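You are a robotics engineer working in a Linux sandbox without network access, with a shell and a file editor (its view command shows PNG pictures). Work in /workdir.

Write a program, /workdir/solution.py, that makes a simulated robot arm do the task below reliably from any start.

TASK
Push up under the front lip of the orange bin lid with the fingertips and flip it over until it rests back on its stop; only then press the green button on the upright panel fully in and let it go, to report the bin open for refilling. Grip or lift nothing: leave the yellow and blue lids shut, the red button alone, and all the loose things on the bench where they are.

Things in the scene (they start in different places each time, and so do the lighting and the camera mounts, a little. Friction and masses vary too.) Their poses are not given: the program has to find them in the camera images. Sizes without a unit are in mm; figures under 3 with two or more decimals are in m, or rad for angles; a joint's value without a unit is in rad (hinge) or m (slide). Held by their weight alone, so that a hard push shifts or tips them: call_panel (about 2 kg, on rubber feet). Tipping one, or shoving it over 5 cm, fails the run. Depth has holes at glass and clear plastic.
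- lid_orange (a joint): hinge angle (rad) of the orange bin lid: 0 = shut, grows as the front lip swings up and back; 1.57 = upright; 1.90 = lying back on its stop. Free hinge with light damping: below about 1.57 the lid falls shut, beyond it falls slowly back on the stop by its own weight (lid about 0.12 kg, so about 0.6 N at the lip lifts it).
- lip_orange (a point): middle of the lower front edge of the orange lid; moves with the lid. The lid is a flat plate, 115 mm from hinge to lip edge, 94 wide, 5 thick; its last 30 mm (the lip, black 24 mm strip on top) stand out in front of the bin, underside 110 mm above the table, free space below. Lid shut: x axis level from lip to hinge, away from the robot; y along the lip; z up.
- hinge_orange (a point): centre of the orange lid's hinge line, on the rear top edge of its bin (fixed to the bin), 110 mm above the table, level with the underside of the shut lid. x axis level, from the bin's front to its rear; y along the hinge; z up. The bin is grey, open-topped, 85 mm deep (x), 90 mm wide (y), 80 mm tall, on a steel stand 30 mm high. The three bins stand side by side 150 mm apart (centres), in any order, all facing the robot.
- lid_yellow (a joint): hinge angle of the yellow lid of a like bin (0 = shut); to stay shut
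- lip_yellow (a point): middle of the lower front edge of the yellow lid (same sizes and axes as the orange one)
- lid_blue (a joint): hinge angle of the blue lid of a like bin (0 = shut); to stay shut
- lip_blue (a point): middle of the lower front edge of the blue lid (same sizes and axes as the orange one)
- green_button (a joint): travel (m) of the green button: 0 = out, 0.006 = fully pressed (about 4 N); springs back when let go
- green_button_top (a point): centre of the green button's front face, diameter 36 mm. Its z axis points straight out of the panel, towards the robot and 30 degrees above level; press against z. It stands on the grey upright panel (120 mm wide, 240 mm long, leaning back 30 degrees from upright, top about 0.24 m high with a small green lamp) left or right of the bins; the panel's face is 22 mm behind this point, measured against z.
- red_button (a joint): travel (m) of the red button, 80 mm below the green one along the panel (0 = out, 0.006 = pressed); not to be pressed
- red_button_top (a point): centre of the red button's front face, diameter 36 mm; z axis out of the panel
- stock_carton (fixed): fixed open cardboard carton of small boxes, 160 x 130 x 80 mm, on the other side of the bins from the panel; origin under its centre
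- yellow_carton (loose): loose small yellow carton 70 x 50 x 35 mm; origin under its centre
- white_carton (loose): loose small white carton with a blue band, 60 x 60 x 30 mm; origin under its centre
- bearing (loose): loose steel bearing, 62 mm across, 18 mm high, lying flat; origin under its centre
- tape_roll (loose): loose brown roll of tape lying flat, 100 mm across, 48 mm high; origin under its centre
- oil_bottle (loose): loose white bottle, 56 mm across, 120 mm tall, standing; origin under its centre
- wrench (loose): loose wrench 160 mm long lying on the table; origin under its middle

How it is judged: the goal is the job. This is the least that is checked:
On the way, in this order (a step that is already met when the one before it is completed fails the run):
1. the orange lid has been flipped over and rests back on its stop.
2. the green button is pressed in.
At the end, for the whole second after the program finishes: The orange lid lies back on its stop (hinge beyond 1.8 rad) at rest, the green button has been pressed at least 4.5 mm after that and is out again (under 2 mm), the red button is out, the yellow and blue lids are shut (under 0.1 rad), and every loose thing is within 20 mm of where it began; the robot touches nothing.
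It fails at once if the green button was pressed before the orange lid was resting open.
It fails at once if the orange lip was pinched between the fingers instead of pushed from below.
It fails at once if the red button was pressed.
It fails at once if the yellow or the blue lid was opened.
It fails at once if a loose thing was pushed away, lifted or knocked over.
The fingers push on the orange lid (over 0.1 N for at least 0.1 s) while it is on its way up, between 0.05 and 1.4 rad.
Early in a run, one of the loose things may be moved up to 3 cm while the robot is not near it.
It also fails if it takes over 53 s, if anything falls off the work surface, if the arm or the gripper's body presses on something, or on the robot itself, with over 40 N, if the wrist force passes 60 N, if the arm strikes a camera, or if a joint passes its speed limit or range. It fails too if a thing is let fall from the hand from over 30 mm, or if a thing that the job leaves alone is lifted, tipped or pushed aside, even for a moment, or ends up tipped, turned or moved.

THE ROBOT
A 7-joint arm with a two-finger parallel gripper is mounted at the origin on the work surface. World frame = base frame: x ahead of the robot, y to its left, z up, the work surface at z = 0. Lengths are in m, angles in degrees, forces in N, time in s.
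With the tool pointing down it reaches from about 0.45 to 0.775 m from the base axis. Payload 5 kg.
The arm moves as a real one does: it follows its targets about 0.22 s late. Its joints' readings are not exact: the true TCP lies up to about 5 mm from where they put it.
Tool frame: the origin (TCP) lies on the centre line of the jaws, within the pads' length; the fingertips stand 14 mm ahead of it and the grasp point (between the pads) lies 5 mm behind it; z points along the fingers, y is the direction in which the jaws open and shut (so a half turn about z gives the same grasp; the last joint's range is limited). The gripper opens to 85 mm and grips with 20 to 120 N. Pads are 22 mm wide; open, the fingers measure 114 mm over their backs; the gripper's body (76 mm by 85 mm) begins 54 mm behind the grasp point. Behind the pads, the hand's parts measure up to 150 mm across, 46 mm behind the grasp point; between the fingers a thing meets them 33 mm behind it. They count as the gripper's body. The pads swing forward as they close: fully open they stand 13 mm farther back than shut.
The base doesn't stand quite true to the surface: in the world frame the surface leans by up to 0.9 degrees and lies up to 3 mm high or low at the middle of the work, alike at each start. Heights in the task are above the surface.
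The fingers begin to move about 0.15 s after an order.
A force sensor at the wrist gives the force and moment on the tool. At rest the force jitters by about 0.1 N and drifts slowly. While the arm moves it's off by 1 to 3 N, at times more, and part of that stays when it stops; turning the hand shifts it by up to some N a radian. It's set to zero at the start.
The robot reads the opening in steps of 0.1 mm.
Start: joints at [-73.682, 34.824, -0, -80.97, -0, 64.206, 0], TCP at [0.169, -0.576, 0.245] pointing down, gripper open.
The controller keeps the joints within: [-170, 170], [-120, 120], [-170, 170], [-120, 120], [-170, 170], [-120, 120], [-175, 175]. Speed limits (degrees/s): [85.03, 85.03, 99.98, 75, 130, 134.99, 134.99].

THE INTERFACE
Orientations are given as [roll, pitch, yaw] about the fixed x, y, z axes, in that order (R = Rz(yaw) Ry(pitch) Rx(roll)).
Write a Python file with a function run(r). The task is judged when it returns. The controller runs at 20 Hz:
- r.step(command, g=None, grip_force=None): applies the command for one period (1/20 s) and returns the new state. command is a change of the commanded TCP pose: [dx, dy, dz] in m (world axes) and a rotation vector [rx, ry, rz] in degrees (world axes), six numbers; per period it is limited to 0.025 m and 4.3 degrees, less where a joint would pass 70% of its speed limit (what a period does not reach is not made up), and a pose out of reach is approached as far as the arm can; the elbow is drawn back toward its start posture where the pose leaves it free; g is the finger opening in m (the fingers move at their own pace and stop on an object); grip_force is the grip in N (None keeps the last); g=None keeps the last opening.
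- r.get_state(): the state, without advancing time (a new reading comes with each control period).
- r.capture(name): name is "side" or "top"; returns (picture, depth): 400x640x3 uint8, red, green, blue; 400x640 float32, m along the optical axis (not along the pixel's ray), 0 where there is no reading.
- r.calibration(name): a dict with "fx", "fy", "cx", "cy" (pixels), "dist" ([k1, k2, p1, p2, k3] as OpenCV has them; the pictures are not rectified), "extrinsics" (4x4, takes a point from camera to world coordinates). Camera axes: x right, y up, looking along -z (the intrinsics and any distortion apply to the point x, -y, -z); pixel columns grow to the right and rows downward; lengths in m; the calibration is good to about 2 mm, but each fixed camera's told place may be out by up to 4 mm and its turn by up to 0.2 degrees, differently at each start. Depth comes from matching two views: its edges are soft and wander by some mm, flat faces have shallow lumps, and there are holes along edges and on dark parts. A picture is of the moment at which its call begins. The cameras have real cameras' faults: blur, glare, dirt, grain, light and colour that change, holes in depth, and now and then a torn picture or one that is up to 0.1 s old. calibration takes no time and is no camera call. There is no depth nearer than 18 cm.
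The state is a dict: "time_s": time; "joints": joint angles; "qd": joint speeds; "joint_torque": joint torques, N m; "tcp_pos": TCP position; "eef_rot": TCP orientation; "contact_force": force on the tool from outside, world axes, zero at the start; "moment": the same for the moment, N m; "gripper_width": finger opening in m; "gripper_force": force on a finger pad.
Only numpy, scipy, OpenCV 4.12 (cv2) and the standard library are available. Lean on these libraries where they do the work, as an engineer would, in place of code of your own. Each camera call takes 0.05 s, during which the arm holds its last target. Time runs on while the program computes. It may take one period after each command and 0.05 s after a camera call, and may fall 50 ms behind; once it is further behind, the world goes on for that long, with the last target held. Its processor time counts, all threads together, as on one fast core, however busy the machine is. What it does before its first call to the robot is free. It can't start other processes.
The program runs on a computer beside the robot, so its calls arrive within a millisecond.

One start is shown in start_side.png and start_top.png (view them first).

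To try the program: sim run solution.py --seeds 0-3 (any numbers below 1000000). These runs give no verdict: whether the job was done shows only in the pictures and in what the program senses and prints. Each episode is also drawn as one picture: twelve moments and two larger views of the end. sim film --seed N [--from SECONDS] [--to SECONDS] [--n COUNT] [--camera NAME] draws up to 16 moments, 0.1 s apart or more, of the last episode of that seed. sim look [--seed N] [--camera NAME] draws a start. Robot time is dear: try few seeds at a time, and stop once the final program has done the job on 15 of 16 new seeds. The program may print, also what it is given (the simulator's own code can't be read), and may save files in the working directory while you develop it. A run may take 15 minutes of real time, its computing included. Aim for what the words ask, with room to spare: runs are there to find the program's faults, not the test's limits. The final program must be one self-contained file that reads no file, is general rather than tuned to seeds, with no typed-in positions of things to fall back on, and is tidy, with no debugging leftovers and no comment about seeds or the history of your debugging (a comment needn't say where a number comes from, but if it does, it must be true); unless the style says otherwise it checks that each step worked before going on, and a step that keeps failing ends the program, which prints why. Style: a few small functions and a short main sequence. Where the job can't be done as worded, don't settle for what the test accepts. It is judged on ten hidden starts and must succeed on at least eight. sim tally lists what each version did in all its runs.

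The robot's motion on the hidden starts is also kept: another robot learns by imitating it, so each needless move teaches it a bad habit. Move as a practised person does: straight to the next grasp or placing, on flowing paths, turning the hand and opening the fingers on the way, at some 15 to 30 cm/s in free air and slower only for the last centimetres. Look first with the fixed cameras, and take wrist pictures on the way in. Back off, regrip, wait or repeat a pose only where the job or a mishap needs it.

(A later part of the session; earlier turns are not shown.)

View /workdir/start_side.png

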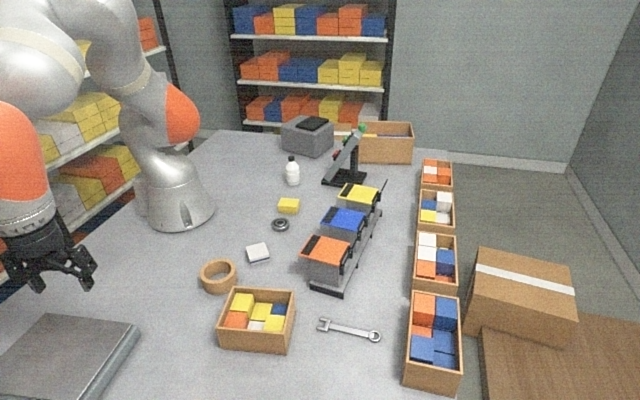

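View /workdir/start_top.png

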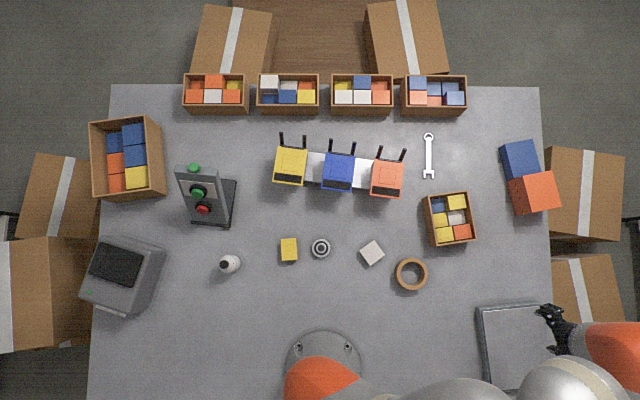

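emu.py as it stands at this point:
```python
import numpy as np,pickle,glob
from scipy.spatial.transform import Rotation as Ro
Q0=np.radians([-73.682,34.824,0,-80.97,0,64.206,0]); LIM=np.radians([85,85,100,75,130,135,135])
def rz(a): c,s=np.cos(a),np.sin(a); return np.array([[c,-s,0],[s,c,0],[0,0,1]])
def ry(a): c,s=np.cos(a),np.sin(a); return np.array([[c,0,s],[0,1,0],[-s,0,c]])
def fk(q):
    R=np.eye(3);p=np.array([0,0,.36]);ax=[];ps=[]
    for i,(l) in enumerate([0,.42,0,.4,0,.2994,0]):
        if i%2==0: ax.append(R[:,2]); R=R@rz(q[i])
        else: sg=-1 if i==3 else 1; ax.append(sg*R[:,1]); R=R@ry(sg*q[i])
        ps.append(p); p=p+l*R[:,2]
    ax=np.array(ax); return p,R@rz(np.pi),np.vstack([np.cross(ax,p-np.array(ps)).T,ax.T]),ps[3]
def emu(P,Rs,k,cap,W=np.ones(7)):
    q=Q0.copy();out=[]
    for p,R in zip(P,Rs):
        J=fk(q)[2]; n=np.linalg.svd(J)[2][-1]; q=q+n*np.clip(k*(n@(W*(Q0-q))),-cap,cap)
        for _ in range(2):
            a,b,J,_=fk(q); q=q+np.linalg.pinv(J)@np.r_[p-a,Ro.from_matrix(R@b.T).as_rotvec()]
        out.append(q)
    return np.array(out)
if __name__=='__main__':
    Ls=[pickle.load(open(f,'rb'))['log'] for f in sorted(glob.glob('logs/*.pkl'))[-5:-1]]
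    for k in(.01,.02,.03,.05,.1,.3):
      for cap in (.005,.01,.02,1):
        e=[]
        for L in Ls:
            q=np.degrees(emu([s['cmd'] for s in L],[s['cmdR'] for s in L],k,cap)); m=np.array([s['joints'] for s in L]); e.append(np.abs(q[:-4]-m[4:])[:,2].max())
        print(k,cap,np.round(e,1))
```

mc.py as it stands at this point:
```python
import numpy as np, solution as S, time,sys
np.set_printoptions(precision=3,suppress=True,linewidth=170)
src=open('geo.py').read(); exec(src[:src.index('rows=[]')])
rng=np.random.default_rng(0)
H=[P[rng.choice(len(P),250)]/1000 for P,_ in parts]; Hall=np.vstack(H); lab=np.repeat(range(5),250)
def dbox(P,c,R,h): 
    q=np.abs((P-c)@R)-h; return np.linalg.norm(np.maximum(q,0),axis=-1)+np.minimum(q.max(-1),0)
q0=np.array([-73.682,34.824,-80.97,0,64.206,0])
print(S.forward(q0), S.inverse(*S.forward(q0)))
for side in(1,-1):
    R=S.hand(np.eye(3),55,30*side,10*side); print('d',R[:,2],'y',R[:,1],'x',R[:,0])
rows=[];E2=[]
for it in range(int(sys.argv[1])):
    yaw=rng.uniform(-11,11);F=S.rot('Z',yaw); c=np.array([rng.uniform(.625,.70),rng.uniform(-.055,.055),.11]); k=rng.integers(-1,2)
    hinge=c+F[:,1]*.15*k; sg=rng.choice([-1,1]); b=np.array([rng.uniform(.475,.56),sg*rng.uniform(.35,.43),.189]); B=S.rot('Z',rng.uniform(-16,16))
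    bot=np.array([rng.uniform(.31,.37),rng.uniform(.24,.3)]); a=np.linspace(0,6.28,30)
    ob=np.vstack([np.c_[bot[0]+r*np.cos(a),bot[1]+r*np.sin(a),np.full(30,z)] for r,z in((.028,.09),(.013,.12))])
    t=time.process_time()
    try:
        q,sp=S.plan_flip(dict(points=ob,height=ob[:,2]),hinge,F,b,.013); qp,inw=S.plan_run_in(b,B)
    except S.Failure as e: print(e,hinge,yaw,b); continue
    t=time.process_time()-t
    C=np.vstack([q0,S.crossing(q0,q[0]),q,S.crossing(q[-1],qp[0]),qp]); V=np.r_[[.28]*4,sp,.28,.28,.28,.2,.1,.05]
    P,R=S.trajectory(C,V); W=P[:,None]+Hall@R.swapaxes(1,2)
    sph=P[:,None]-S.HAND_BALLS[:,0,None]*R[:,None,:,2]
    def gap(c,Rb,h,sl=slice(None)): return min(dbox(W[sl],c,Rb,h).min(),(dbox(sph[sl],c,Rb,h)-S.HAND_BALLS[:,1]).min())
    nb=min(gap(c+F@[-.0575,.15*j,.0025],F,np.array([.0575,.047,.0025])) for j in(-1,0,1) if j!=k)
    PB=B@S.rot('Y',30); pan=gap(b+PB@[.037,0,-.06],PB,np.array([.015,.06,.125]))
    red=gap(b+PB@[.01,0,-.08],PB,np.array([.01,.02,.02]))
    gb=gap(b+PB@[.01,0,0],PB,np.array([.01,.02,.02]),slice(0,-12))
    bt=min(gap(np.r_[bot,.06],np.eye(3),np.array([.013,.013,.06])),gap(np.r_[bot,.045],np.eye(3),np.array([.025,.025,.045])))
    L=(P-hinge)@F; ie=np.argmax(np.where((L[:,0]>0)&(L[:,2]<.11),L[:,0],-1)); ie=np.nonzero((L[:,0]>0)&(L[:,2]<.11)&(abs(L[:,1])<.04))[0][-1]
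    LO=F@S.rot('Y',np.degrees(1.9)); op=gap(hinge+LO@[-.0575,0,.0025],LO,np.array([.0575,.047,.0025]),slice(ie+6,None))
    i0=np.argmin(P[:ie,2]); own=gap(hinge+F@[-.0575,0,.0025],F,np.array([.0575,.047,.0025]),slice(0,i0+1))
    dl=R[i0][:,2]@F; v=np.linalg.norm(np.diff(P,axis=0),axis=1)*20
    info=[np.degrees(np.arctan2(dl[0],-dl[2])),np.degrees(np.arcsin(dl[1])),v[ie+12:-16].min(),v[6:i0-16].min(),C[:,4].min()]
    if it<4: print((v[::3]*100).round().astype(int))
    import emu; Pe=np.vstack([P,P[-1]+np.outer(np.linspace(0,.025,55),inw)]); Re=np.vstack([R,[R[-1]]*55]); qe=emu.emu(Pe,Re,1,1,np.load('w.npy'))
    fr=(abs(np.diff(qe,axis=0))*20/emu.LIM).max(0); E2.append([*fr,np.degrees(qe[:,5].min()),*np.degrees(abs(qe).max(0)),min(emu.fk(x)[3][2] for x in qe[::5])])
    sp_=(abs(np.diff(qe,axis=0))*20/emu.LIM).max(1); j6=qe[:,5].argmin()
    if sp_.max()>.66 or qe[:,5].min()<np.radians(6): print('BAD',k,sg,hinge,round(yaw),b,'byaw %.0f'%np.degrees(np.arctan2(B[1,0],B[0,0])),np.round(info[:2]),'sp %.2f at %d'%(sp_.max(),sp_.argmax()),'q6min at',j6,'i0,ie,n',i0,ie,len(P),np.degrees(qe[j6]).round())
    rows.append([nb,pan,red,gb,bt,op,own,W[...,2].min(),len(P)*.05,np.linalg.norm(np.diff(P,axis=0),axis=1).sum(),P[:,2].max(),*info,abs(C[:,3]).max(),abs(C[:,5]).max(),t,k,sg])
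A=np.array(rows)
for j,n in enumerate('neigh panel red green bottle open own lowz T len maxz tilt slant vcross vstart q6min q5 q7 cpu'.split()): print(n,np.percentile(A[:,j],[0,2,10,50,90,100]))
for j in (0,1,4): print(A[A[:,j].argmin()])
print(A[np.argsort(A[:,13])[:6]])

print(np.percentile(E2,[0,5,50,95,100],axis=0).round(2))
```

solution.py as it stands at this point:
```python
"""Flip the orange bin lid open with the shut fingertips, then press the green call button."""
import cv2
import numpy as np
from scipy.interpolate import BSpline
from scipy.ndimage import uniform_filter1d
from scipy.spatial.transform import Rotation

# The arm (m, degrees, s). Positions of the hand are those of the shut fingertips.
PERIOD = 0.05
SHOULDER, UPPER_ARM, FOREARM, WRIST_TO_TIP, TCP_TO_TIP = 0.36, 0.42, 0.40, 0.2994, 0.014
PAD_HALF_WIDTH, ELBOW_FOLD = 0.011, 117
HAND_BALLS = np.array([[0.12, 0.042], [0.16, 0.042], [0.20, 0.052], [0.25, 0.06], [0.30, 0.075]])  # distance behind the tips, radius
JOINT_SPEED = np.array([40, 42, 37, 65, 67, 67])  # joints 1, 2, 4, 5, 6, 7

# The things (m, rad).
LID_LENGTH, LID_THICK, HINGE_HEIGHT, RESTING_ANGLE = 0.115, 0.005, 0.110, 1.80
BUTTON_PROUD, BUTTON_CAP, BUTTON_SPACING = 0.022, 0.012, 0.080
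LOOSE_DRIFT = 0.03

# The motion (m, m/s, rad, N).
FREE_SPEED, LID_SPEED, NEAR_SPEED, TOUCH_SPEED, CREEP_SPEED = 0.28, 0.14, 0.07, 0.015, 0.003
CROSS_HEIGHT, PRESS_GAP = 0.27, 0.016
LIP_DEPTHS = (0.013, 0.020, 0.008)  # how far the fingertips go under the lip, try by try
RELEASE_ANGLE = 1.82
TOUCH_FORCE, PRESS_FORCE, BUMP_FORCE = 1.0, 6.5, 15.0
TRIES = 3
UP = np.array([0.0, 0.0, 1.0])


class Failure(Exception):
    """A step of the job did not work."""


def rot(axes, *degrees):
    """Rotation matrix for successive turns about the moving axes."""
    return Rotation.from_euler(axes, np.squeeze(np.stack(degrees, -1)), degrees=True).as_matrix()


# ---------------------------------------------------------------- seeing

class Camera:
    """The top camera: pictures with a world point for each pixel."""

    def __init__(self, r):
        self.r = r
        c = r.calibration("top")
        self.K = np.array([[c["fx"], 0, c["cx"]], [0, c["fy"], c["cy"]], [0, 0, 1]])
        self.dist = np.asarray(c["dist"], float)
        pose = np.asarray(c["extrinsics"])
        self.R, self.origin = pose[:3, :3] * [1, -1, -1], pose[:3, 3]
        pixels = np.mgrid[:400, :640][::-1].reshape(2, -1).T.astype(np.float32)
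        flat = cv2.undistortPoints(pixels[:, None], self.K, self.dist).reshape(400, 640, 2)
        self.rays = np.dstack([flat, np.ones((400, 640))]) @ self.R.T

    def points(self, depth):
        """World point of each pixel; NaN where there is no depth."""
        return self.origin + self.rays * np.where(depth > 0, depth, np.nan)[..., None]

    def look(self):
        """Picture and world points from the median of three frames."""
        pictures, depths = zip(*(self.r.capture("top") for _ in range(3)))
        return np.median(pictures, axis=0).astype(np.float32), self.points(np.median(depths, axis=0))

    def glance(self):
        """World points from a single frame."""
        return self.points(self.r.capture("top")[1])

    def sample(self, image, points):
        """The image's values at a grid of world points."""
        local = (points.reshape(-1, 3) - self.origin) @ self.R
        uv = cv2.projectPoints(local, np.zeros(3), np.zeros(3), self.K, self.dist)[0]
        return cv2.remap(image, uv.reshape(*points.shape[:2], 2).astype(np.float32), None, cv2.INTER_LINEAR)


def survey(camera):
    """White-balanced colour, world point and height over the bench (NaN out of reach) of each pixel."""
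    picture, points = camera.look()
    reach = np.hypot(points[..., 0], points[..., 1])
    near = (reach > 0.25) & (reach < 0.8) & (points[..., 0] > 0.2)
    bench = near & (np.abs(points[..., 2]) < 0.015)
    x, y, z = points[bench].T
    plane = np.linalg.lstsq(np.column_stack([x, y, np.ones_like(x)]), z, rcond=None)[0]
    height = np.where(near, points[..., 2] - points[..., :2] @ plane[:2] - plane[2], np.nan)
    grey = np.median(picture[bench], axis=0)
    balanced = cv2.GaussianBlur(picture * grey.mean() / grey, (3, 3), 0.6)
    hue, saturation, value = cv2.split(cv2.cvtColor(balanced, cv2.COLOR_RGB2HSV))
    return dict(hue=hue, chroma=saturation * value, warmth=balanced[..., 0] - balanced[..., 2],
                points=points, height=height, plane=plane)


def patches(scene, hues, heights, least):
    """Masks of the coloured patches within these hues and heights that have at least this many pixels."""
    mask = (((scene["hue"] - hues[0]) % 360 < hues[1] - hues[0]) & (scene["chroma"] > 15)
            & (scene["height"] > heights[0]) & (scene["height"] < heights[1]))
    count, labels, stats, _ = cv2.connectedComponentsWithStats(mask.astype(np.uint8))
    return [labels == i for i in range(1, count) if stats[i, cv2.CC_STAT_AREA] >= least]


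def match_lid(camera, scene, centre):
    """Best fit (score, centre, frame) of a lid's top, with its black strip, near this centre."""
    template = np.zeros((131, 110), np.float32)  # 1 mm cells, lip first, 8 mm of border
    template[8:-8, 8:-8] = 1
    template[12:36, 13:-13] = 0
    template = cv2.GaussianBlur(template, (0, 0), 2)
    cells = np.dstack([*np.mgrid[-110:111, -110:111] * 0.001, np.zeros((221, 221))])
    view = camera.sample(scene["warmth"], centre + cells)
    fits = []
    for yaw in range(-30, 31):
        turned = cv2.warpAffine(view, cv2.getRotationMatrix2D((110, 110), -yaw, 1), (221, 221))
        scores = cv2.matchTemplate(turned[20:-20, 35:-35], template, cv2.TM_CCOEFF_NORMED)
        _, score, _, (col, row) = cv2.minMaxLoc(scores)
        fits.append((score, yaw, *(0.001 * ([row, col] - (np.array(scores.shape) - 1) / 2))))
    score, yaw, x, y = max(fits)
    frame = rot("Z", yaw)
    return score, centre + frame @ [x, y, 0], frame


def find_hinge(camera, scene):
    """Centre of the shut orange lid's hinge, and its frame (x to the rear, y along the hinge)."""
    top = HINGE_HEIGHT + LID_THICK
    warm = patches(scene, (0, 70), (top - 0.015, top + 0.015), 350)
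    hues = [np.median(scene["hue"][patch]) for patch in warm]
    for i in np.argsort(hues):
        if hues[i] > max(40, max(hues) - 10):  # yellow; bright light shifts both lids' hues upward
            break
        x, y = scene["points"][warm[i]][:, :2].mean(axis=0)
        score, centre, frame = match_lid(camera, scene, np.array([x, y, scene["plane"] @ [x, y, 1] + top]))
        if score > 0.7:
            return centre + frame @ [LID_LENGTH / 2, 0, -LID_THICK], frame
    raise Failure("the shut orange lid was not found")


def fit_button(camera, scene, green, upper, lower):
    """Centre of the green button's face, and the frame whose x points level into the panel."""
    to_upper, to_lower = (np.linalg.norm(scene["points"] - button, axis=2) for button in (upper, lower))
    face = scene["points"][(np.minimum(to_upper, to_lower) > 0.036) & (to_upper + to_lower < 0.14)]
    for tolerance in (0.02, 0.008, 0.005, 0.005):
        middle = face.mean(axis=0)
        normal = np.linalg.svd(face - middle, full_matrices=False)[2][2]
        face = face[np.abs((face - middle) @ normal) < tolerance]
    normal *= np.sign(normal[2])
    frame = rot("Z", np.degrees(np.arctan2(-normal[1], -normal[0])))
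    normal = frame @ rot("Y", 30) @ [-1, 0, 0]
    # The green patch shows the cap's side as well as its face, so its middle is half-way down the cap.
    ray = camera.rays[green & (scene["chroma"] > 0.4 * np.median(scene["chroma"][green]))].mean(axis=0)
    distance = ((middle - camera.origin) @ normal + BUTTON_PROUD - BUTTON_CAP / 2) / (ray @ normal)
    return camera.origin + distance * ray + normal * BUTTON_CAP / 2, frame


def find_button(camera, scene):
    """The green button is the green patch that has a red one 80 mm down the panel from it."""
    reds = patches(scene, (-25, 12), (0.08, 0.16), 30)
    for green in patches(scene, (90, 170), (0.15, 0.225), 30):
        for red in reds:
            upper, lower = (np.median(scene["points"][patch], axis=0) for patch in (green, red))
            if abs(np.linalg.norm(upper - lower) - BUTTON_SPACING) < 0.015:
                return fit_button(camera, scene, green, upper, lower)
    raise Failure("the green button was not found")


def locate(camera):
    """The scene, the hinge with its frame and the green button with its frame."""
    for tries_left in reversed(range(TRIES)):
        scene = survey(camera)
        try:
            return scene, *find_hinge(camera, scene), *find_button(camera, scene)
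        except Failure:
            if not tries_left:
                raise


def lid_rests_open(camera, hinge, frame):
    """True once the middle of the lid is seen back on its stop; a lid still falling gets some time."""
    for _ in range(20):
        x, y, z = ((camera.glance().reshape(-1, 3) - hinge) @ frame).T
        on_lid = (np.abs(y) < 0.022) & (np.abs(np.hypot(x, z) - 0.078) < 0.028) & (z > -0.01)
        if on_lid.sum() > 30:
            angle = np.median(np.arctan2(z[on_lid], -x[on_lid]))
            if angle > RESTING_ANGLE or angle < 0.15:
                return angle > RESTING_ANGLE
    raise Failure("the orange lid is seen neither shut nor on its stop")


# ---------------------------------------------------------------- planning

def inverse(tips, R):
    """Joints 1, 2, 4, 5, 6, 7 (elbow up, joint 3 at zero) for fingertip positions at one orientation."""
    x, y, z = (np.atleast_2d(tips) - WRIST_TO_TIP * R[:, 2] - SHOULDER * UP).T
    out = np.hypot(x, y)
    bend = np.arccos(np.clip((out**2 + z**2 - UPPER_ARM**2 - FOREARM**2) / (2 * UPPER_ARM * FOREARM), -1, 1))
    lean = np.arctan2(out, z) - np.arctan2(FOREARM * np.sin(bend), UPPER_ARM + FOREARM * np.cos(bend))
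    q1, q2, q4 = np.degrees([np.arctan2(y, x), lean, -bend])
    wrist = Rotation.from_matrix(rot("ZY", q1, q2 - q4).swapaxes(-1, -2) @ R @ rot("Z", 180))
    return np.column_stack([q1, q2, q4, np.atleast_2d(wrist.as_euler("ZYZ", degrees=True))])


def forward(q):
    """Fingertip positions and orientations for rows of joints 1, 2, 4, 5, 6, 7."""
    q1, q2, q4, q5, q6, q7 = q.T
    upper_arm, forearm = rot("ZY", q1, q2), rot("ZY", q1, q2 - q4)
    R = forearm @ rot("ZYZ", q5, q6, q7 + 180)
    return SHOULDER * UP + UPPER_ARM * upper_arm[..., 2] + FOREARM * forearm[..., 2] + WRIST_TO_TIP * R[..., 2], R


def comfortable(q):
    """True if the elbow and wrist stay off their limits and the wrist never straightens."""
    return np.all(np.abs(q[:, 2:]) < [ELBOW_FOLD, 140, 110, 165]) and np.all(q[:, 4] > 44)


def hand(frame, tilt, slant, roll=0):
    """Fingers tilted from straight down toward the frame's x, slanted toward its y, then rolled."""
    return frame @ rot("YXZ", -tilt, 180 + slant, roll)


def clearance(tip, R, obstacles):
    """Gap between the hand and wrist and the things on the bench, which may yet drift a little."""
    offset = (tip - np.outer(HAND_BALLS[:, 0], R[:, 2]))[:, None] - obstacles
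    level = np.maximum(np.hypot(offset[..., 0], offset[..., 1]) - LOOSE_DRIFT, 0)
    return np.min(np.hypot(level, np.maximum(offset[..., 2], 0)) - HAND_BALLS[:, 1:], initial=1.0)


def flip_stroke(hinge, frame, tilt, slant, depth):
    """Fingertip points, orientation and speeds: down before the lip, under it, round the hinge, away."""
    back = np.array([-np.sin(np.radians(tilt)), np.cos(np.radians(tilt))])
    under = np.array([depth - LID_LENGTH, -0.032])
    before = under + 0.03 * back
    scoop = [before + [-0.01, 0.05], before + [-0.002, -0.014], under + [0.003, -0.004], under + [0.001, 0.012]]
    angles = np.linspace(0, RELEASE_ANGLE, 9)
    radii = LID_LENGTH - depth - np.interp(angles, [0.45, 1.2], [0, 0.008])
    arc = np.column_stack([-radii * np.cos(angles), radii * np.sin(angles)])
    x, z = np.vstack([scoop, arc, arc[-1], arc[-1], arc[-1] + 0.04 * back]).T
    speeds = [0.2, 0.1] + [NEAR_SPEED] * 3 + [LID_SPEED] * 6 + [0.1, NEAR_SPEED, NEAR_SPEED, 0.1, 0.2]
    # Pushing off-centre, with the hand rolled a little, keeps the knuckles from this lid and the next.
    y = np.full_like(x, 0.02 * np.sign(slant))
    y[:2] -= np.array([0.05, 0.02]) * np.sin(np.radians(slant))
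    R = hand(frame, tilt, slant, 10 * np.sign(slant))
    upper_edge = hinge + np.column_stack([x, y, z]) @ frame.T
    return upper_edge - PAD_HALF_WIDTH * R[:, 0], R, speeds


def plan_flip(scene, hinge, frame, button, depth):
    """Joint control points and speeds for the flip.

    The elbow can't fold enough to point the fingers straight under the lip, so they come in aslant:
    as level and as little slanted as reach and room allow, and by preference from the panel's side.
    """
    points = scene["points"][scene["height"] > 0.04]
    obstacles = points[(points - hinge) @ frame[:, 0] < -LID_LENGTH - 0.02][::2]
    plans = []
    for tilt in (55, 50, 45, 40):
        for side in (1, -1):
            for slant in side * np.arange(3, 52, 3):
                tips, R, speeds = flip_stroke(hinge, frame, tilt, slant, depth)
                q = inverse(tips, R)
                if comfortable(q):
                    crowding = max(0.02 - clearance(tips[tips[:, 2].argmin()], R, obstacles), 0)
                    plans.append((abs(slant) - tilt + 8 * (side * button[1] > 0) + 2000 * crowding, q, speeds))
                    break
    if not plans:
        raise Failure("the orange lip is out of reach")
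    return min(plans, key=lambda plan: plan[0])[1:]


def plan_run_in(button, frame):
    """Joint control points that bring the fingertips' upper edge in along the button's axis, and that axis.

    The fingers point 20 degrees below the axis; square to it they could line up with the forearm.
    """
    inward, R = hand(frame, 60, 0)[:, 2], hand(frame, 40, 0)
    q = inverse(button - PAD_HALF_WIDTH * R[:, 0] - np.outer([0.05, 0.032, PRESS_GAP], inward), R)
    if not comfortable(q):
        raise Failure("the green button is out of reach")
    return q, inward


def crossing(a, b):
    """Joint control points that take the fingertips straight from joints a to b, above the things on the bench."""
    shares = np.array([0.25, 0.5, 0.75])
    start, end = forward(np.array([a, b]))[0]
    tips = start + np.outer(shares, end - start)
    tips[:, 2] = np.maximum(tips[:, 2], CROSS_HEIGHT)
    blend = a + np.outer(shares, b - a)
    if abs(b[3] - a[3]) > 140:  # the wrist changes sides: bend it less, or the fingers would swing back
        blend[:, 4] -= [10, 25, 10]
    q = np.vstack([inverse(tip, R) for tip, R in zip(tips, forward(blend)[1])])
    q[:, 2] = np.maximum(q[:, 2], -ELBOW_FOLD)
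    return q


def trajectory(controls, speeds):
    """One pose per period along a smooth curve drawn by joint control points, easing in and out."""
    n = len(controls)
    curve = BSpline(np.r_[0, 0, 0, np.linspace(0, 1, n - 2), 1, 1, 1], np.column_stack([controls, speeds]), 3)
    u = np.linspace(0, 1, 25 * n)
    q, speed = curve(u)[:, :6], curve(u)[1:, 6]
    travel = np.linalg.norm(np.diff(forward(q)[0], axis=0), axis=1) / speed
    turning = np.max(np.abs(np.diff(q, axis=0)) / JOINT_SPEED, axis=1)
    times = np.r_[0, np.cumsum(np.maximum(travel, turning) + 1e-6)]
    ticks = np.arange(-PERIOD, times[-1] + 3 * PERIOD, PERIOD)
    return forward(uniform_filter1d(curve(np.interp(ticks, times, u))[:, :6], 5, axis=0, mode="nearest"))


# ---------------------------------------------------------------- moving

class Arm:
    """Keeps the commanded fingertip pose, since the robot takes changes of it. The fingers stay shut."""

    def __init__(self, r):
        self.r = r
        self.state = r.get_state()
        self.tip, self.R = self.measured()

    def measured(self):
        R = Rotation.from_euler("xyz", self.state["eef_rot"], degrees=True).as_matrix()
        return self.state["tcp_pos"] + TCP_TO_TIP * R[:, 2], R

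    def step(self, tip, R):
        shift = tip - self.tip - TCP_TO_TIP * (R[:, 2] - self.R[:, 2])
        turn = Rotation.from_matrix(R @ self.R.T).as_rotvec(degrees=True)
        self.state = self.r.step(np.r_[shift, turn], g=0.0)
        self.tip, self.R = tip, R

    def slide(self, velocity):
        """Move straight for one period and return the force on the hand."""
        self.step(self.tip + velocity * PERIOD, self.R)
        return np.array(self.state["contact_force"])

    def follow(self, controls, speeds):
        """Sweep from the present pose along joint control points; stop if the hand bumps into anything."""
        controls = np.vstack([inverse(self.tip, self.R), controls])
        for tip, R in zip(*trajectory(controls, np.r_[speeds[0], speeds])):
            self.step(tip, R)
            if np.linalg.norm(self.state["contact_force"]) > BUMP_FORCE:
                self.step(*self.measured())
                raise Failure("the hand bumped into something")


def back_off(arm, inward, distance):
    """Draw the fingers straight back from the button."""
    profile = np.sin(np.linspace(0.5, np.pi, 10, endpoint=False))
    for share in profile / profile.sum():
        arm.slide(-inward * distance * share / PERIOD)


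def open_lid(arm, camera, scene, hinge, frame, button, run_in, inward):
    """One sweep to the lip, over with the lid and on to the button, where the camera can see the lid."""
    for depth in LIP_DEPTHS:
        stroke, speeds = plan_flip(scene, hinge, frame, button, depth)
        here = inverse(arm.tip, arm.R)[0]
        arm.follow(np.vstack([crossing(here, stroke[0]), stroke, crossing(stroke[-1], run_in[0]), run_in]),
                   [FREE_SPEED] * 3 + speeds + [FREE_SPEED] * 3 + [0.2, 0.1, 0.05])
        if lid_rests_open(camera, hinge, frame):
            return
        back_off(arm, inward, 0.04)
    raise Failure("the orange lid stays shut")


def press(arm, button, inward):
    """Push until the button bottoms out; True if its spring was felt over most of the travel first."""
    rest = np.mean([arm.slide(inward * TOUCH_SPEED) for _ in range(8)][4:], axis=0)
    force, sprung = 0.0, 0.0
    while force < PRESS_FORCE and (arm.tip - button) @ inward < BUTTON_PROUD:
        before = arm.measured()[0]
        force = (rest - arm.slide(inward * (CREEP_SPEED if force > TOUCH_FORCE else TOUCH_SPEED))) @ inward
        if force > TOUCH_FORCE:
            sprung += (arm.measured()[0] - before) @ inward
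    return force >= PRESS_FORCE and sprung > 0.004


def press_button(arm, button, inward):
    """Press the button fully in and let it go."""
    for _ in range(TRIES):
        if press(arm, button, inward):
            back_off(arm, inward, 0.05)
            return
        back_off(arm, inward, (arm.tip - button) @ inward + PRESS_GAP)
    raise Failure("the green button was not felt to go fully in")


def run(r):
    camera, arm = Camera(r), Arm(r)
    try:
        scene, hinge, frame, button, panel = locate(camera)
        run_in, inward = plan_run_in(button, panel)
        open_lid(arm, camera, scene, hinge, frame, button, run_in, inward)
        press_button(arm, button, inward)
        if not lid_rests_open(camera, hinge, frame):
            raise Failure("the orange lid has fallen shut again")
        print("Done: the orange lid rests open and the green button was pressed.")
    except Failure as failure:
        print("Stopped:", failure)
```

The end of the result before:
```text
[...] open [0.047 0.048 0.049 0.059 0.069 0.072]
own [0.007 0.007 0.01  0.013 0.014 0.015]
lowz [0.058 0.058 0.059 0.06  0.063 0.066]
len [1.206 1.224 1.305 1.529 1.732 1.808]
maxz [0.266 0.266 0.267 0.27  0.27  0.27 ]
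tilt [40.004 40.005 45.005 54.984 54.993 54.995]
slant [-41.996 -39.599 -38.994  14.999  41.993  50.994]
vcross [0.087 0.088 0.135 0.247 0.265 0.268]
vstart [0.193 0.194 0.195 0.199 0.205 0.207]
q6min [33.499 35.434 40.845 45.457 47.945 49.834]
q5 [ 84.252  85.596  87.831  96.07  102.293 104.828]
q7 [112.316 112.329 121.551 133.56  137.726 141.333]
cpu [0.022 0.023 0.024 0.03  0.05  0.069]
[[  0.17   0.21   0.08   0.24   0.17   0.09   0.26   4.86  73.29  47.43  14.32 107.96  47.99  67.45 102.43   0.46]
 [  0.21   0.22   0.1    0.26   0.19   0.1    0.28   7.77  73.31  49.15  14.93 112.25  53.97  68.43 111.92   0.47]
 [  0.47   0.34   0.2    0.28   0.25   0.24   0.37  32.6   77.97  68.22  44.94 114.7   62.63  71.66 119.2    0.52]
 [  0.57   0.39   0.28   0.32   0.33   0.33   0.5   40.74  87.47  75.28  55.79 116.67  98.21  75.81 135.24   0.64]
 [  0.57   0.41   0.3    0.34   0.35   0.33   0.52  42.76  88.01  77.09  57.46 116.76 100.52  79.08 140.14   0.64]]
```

```bash
cd /workdir; python3 - <<'E'
s=open('solution.py').read()
s=s.replace('''def comfortable(q):
    """True if the elbow and wrist stay off their limits and the wrist never straightens."""''','''def comfortable(q, wrist_bend):
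    """True if the elbow and wrist stay off their limits and the wrist stays bent at least this much."""''')
s=s.replace("q[:, 4] > 44)","q[:, 4] > wrist_bend)").replace("if comfortable(q):","if comfortable(q, 44):").replace("if not comfortable(q):","if not comfortable(q, 15):")
s=s.replace("abs(b[3] - a[3]) > 140","abs(b[3] - a[3]) > 120")
open('solution.py','w').write(s)
E
python3 mc.py 400 | grep -E "BAD|reach|^[a-z]|^ ?\[+ +-?[0-9]\.[0-9]{1,2} +[0-9]" | head -70
```

```text
d [ 0.709  0.5   -0.497] y [ 0.304 -0.853 -0.425] x [ 0.636 -0.15   0.757]
d [ 0.709 -0.5   -0.497] y [-0.304 -0.853  0.425] x [0.636 0.15  0.757]
the green button is out of reach [0.681 0.198 0.11 ] 4.765372342109911 [0.485 0.36  0.189]
the green button is out of reach [0.685 0.037 0.11 ] -1.0694918288222048 [0.496 0.352 0.189]
the green button is out of reach [ 0.693 -0.196  0.11 ] 1.378556426567279 [ 0.489 -0.38   0.189]
the green button is out of reach [0.674 0.188 0.11 ] -1.4098025576298667 [ 0.498 -0.354  0.189]
the green button is out of reach [ 0.642 -0.197  0.11 ] 1.1600723686280752 [0.488 0.358 0.189]
the green button is out of reach [0.627 0.188 0.11 ] 1.3904879080443013 [ 0.508 -0.361  0.189]
BAD -1 1 [ 0.698 -0.145  0.11 ] 4 [0.506 0.365 0.189] byaw 6 [55. 21.] sp 0.59 at 138 q6min at 64 i0,ie,n 62 105 179 [ -79.   75.   57. -111.   52.    4. -116.]
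the green button is out of reach [ 0.617 -0.199  0.11 ] -5.773106900559258 [ 0.482 -0.362  0.189]
the green button is out of reach [0.698 0.041 0.11 ] -7.9151494755507645 [0.516 0.353 0.189]
the green button is out of reach [ 0.681 -0.17   0.11 ] 2.3332792694297613 [0.488 0.364 0.189]
BAD -1 1 [ 0.688 -0.163  0.11 ] -3 [0.531 0.372 0.189] byaw 2 [55. 27.] sp 0.59 at 138 q6min at 64 i0,ie,n 61 104 178 [ -81.   76.   57. -112.   57.    6. -120.]
the green button is out of reach [ 0.647 -0.022  0.11 ] 5.355868351716651 [ 0.5   -0.365  0.189]
BAD 1 -1 [0.725 0.153 0.11 ] -10 [ 0.531 -0.358  0.189] byaw -13 [ 55. -18.] sp 0.60 at 163 q6min at 255 i0,ie,n 86 129 201 [ -71.   36.   36. -110.   14.    4.  -48.]
the green button is out of reach [0.66  0.143 0.11 ] 0.01104375542261593 [ 0.533 -0.36   0.189]
the green button is out of reach [0.702 0.11  0.11 ] -3.1098926054744247 [0.509 0.365 0.189]
the green button is out of reach [0.652 0.113 0.11 ] 4.643204133133816 [ 0.478 -0.354  0.189]
the green button is out of reach [0.671 0.012 0.11 ] 6.962437007501379 [0.493 0.397 0.189]
the green button is out of reach [ 0.683 -0.039  0.11 ] 3.227916131809849 [ 0.495 -0.362  0.189]
the green button is out of reach [ 0.665 -0.13   0.11 ] -0.41119121449050766 [ 0.478 -0.377  0.189]
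BAD -1 1 [ 0.703 -0.154  0.11 ] 4 [0.49  0.402 0.189] byaw -12 [55. 21.] sp 0.56 at 138 q6min at 64 i0,ie,n 61 104 180 [ -79.   75.   57. -110.   51.    5. -115.]
the green button is out of reach [ 0.655 -0.029  0.11 ] -5.329037468772992 [ 0.522 -0.355  0.189]
BAD 1 -1 [0.648 0.191 0.11 ] 4 [ 0.535 -0.364  0.189] byaw -12 [ 45. -27.] sp 0.58 at 165 q6min at 251 i0,ie,n 86 128 197 [ -70.   37.   35. -109.   21.    6.  -56.]
the green button is out of reach [ 0.651 -0.201  0.11 ] 8.330033942107605 [ 0.503 -0.371  0.189]
BAD -1 -1 [ 0.689 -0.153  0.11 ] 4 [ 0.512 -0.352  0.189] byaw 7 [55. 21.] sp 0.41 at 45 q6min at 63 i0,ie,n 61 103 142 [ -80.   74.   56. -111.   53.    6. -118.]
BAD -1 -1 [ 0.697 -0.113  0.11 ] 4 [ 0.493 -0.364  0.189] byaw 11 [55. 24.] sp 0.43 at 49 q6min at 66 i0,ie,n 63 106 149 [ -78.   77.   58. -112.   55.    3. -119.]
the green button is out of reach [ 0.634 -0.2    0.11 ] -7.561050421263276 [ 0.527 -0.366  0.189]
BAD 1 -1 [0.706 0.156 0.11 ] -3 [ 0.546 -0.373  0.189] byaw -15 [ 55. -24.] sp 0.59 at 167 q6min at 254 i0,ie,n 86 128 200 [ -66.   37.   31. -107.   12.    5.  -42.]
the green button is out of reach [ 0.66  -0.041  0.11 ] -2.4415595941406156 [0.494 0.363 0.189]
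the green button is out of reach [0.677 0.118 0.11 ] -8.32051300498413 [ 0.497 -0.36   0.189]
BAD 0 -1 [0.667 0.052 0.11 ] 5 [ 0.536 -0.366  0.189] byaw -15 [55. 45.] sp 0.41 at 123 q6min at 217 i0,ie,n 71 114 163 [ -66.   35.   30. -109.   34.    4.  -64.]
the green button is out of reach [ 0.669 -0.14   0.11 ] 1.5950022850189587 [ 0.483 -0.375  0.189]
the green button is out of reach [ 0.719 -0.095  0.11 ] 8.104566254218991 [ 0.526 -0.351  0.189]
the green button is out of reach [0.681 0.03  0.11 ] 7.548096982488534 [0.483 0.377 0.189]
the green button is out of reach [0.704 0.123 0.11 ] -6.71408532139499 [ 0.489 -0.37   0.189]
the green button is out of reach [0.656 0.028 0.11 ] 6.213705452561712 [0.504 0.37  0.189]
the green button is out of reach [ 0.639 -0.005  0.11 ] -5.7322637504464335 [ 0.492 -0.372  0.189]
the green button is out of reach [0.652 0.035 0.11 ] 8.420267315056805 [0.488 0.366 0.189]
the green button is out of reach [0.672 0.171 0.11 ] -1.2965873358050182 [ 0.491 -0.35   0.189]
the green button is out of reach [ 0.693 -0.119  0.11 ] 7.981904736978134 [0.505 0.382 0.189]
the green button is out of reach [ 0.699 -0.134  0.11 ] 5.303119581633183 [ 0.496 -0.364  0.189]
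the green button is out of reach [0.696 0.099 0.11 ] -8.8769054593841 [ 0.501 -0.351  0.189]
the green button is out of reach [ 0.665 -0.189  0.11 ] -5.120424047559144 [0.485 0.397 0.189]
neigh [0.013 0.017 0.022 0.072 0.075 0.078]
panel [-0.005  0.026  0.037  0.038  0.038  0.038]
red [0.041 0.046 0.046 0.046 0.046 0.046]
green [0.027 0.03  0.033 0.042 0.048 0.053]
bottle [0.016 0.028 0.033 0.133 0.358 0.431]
open [0.045 0.047 0.05  0.058 0.068 0.074]
own [0.006 0.007 0.01  0.013 0.014 0.015]
lowz [0.057 0.058 0.059 0.06  0.064 0.067]
len [1.181 1.222 1.306 1.497 1.711 1.857]
maxz [0.265 0.266 0.266 0.268 0.27  0.274]
tilt [40.001 40.004 45.001 54.986 54.993 55.   ]
slant [-50.992 -44.995 -38.998  17.998  41.994  50.994]
vcross [0.065 0.073 0.093 0.242 0.262 0.268]
vstart [0.191 0.194 0.196 0.199 0.204 0.21 ]
q6min [16.843 19.316 22.989 32.959 44.285 49.379]
q5 [ 80.583  83.121  87.579  95.986 102.331 106.87 ]
q7 [111.327 111.915 120.406 133.851 137.744 141.333]
cpu [0.022 0.022 0.024 0.037 0.056 0.071]
 [  0.02    0.038   0.046   0.033   0.137   0.054   0.013   0.058   9.35    1.431   0.266  54.98   44.992   0.066   0.196  34.057  95.639 131.988   0.028   0.
[[  0.17   0.21   0.08   0.24   0.17   0.09   0.26   3.24  73.27  45.99  13.85 107.96  47.99  65.75 102.43   0.45]
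 [  0.2    0.22   0.1    0.25   0.19   0.11   0.29   6.72  73.3   49.2   15.53 112.59  53.12  68.71 112.42   0.47]
 [  0.5    0.35   0.23   0.28   0.27   0.25   0.4   18.54  80.11  68.73  45.96 114.81  62.56  71.98 119.58   0.52]
 [  0.59   0.43   0.29   0.33   0.35   0.32   0.5   36.47  87.24  75.22  55.65 116.65  99.43  76.35 135.99   0.64]
 [  0.61   0.48   0.33   0.35   0.38   0.34   0.52  42.76  88.81  77.5   59.05 116.92 105.75  78.69 140.14   0.65]]
```

```bash
cd /workdir; python3 - <<'E'
s=open('solution.py').read()
a=s.index('    The fingers point 20'); b=s.index('def crossing')
s=s[:a]+'''    The fingers point 20 degrees below the axis, since square to it they could line up with the forearm,
    and come in aslant if the panel stands too near for the elbow.
    """
    inward = hand(frame, 60, 0)[:, 2]
    for slant in range(0, 32, 4):
        R = hand(frame, 40, -slant * np.sign(button[1]))
        q = inverse(button - PAD_HALF_WIDTH * R[:, 0] - np.outer([0.05, 0.032, PRESS_GAP], inward), R)
        if comfortable(q, 25):
            return q, inward
    raise Failure("the green button is out of reach")


'''+s[b:]
open('solution.py','w').write(s)
s=open('mc.py').read()
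s=s.replace("    import emu;","""    if pan<.018 or bt<.022:
        G=[gap(b+PB@[.037,0,-.06],PB,np.array([.015,.06,.125]),slice(i,i+1)) for i in range(len(P))]; print('NEAR pan %.3f bot %.3f'%(pan,bt),k,sg,hinge,round(yaw),b,np.round(info[:2]),np.argmin(G),i0,ie,len(P),'byaw %.0f'%np.degrees(np.arctan2(B[1,0],B[0,0])),bot)
    import emu;""").replace("qe[:,5].min()<np.radians(6)","qe[:,5].min()<np.radians(3)")
open('mc.py','w').write(s)
E
python3 mc.py 600 | grep -E "NEAR|BAD|reach|^[a-z]|^ ?\[+ +-?[0-9]\.[0-9]{1,2} +[0-9]" | head -70
```

```text
d [ 0.709  0.5   -0.497] y [ 0.304 -0.853 -0.425] x [ 0.636 -0.15   0.757]
d [ 0.709 -0.5   -0.497] y [-0.304 -0.853  0.425] x [0.636 0.15  0.757]
NEAR pan 0.013 bot 0.036 1 1 [0.675 0.195 0.11 ] -5 [0.54  0.357 0.189] [ 50. -21.] 115 87 129 165 byaw -13 [0.356 0.269]
NEAR pan 0.038 bot 0.016 1 1 [0.611 0.129 0.11 ] 8 [0.5   0.397 0.189] [ 40. -45.] 162 82 124 163 byaw 13 [0.35  0.244]
NEAR pan -0.005 bot 0.044 1 1 [0.71  0.185 0.11 ] -6 [0.479 0.352 0.189] [ 55. -18.] 90 88 130 170 byaw -14 [0.331 0.26 ]
NEAR pan 0.038 bot 0.018 1 1 [0.604 0.139 0.11 ] 10 [0.546 0.394 0.189] [ 40. -45.] 160 83 125 161 byaw 13 [0.342 0.258]
BAD -1 -1 [ 0.697 -0.154  0.11 ] 0 [ 0.534 -0.403  0.189] byaw -6 [55. 24.] sp 0.45 at 48 q6min at 64 i0,ie,n 62 104 145 [ -81.   78.   59. -112.   54.    2. -119.]
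neigh [0.013 0.017 0.023 0.072 0.075 0.078]
panel [-0.005  0.026  0.038  0.038  0.038  0.038]
red [0.041 0.045 0.046 0.046 0.046 0.046]
green [0.027 0.03  0.033 0.042 0.048 0.054]
bottle [0.016 0.027 0.032 0.124 0.363 0.445]
open [0.045 0.048 0.05  0.058 0.069 0.076]
own [0.006 0.007 0.01  0.013 0.014 0.015]
lowz [0.057 0.058 0.059 0.06  0.064 0.067]
len [1.157 1.218 1.302 1.495 1.709 1.859]
maxz [0.265 0.266 0.266 0.269 0.27  0.274]
tilt [40.001 40.004 45.002 54.986 54.994 55.   ]
slant [-50.992 -44.998 -38.997  16.498  41.993  50.994]
vcross [0.065 0.074 0.094 0.245 0.263 0.269]
vstart [0.191 0.194 0.196 0.2   0.204 0.21 ]
q6min [20.053 25.065 26.586 32.937 44.141 49.409]
q5 [ 80.583  82.908  87.01   96.014 102.435 107.689]
q7 [111.327 112.16  120.539 133.881 138.001 141.653]
cpu [0.021 0.023 0.025 0.031 0.053 0.088]
[[  0.02    0.035   0.046   0.03    0.145   0.051   0.013   0.059   9.5     1.443   0.266  54.981  44.992   0.065   0.197  44.083  95.548 132.887   0.031   1.
 [  0.02    0.038   0.046   0.033   0.137   0.054   0.013   0.058   9.35    1.431   0.266  54.98   44.992   0.066   0.196  34.057  95.639 131.988   0.028   0.
 [  0.02    0.038   0.045   0.042   0.14    0.054   0.013   0.058   9.15    1.416   0.266  54.982  44.992   0.066   0.196  30.607  92.018 132.247   0.033   0.
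[[  0.17   0.21   0.08   0.24   0.17   0.09   0.26   1.65  73.26  45.87  12.75 107.96  47.99  65.67 102.43   0.45]
 [  0.2    0.22   0.1    0.25   0.19   0.11   0.28   8.49  73.3   48.26  15.31 112.25  53.19  68.56 112.65   0.47]
 [  0.5    0.35   0.23   0.28   0.27   0.24   0.4   19.24  79.79  68.39  45.25 114.79  65.49  71.9  119.6    0.52]
 [  0.59   0.43   0.29   0.33   0.36   0.32   0.5   36.48  87.22  75.23  55.7  116.68  99.85  76.26 136.61   0.64]
 [  0.62   0.51   0.33   0.35   0.39   0.34   0.52  42.76  88.97  78.25  59.88 116.95 106.21  78.72 140.14   0.65]]
```

```bash
cd /workdir; python3 - <<'E'
s=open('mc.py').read()
s=s.replace("    t=time.process_time()\n","    PB=B@S.rot('Y',30); gy,gz=np.mgrid[-.06:.061:.008,-.185:.066:.008]; pp=b+np.c_[np.full(gy.size,.022),gy.ravel(),gz.ravel()]@PB.T; ob=np.vstack([ob,pp])\n    t=time.process_time()\n",1)
s=s.replace("k=rng.integers(-1,2)","k=rng.integers(-1,2) if len(sys.argv)<3 else rng.choice([-1,1])").replace("sg=rng.choice([-1,1]);","sg=rng.choice([-1,1]) if len(sys.argv)<3 else k;")
open('mc.py','w').write(s)
E
python3 mc.py 500 x | grep -E "NEAR|BAD|reach|^[a-z]|^ ?\[+ +-?[0-9]\.[0-9]{1,2} +[0-9]" | head -70
```

```text
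d [ 0.709  0.5   -0.497] y [ 0.304 -0.853 -0.425] x [ 0.636 -0.15   0.757]
d [ 0.709 -0.5   -0.497] y [-0.304 -0.853  0.425] x [0.636 0.15  0.757]
NEAR pan 0.038 bot 0.016 1 1 [0.598 0.133 0.11 ] 11 [0.509 0.42  0.189] [ 40. -48.] 164 82 125 165 byaw -2 [0.363 0.275]
NEAR pan 0.016 bot 0.403 -1 -1 [ 0.655 -0.201  0.11 ] -11 [ 0.526 -0.358  0.189] [55. 36.] 106 58 101 136 byaw 3 [0.355 0.272]
NEAR pan 0.018 bot 0.438 -1 -1 [ 0.713 -0.173  0.11 ] 9 [ 0.51  -0.391  0.189] [55. 18.] 43 60 103 144 byaw 15 [0.326 0.28 ]
NEAR pan -0.012 bot 0.028 1 1 [0.667 0.2   0.11 ] -11 [0.486 0.35  0.189] [ 55. -15.] 82 89 131 168 byaw -3 [0.336 0.272]
BAD -1 -1 [ 0.688 -0.178  0.11 ] 1 [ 0.5   -0.383  0.189] byaw -4 [55. 21.] sp 0.44 at 46 q6min at 62 i0,ie,n 60 102 142 [ -83.   76.   58. -112.   53.    3. -118.]
NEAR pan 0.038 bot 0.013 1 1 [0.604 0.188 0.11 ] 9 [0.507 0.422 0.189] [ 40. -39.] 164 85 127 165 byaw -6 [0.35  0.262]
NEAR pan 0.011 bot 0.428 -1 -1 [ 0.667 -0.203  0.11 ] 9 [ 0.502 -0.371  0.189] [55. 15.] 51 57 99 136 byaw -3 [0.324 0.26 ]
NEAR pan 0.016 bot 0.018 1 1 [0.675 0.195 0.11 ] -5 [0.54  0.357 0.189] [ 55. -18.] 118 88 131 166 byaw -13 [0.356 0.269]
NEAR pan 0.038 bot 0.019 1 1 [0.603 0.2   0.11 ] 9 [0.485 0.384 0.189] [ 40. -36.] 162 86 128 163 byaw 6 [0.358 0.279]
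BAD -1 -1 [ 0.691 -0.157  0.11 ] 0 [ 0.541 -0.395  0.189] byaw -12 [55. 24.] sp 0.44 at 47 q6min at 63 i0,ie,n 61 104 143 [ -82.   77.   58. -112.   55.    3. -120.]
NEAR pan 0.015 bot 0.015 1 1 [0.681 0.194 0.11 ] -5 [0.532 0.355 0.189] [ 55. -18.] 116 88 131 166 byaw -12 [0.368 0.244]
NEAR pan 0.027 bot 0.020 1 1 [0.678 0.157 0.11 ] -10 [0.478 0.352 0.189] [ 55. -18.] 88 86 129 168 byaw -2 [0.363 0.244]
NEAR pan 0.014 bot 0.410 -1 -1 [ 0.701 -0.188  0.11 ] 10 [ 0.546 -0.361  0.189] [55. 15.] 51 59 101 138 byaw 9 [0.37  0.256]
BAD -1 -1 [ 0.706 -0.102  0.11 ] 4 [ 0.497 -0.356  0.189] byaw 13 [55. 24.] sp 0.44 at 50 q6min at 66 i0,ie,n 64 107 150 [ -77.   77.   58. -111.   54.    3. -118.]
NEAR pan 0.038 bot 0.011 1 1 [0.597 0.147 0.11 ] 11 [0.553 0.37  0.189] [ 40. -48.] 159 83 126 160 byaw 11 [0.334 0.244]
neigh [0.017 0.067 0.071 0.073 0.076 0.078]
panel [-0.012  0.022  0.031  0.038  0.038  0.038]
red [0.031 0.045 0.046 0.046 0.046 0.046]
green [0.031 0.037 0.04  0.045 0.05  0.055]
bottle [0.011 0.023 0.032 0.05  0.401 0.463]
open [0.048 0.056 0.059 0.066 0.072 0.077]
own [0.006 0.007 0.008 0.013 0.014 0.015]
lowz [0.058 0.058 0.059 0.06  0.066 0.067]
len [1.118 1.195 1.235 1.428 1.544 1.614]
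maxz [0.265 0.268 0.269 0.269 0.27  0.277]
tilt [40.    40.003 40.01  54.986 54.994 54.999]
slant [-47.999 -42.001 -36.001 -17.998  38.994  50.991]
vcross [0.037 0.254 0.257 0.261 0.265 0.269]
vstart [0.192 0.195 0.196 0.2   0.205 0.209]
q6min [25.    25.326 26.665 33.772 44.199 50.036]
q5 [ 79.497  81.489  86.779  95.294 102.05  108.478]
q7 [111.064 111.477 113.396 133.769 138.331 142.636]
cpu [0.02  0.022 0.024 0.038 0.051 0.072]
[[  0.18   0.22   0.09   0.24   0.19   0.09   0.25   2.61  73.3   45.53  13.14 106.75  46.36  65.7  108.5    0.45]
 [  0.19   0.23   0.09   0.26   0.21   0.1    0.27   8.51  73.32  47.8   14.86 111.95  51.88  67.62 111.25   0.47]
 [  0.43   0.33   0.12   0.3    0.23   0.22   0.31  20.44  73.36  54.13  18.28 114.98  80.92  70.92 119.16   0.61]
 [  0.48   0.46   0.28   0.34   0.27   0.32   0.41  38.    87.27  74.52  55.5  116.75 100.01  76.22 136.71   0.64]
 [  0.55   0.55   0.28   0.35   0.32   0.34   0.5   43.54  89.14  77.63  59.37 116.99 107.2   78.44 140.93   0.65]]
```

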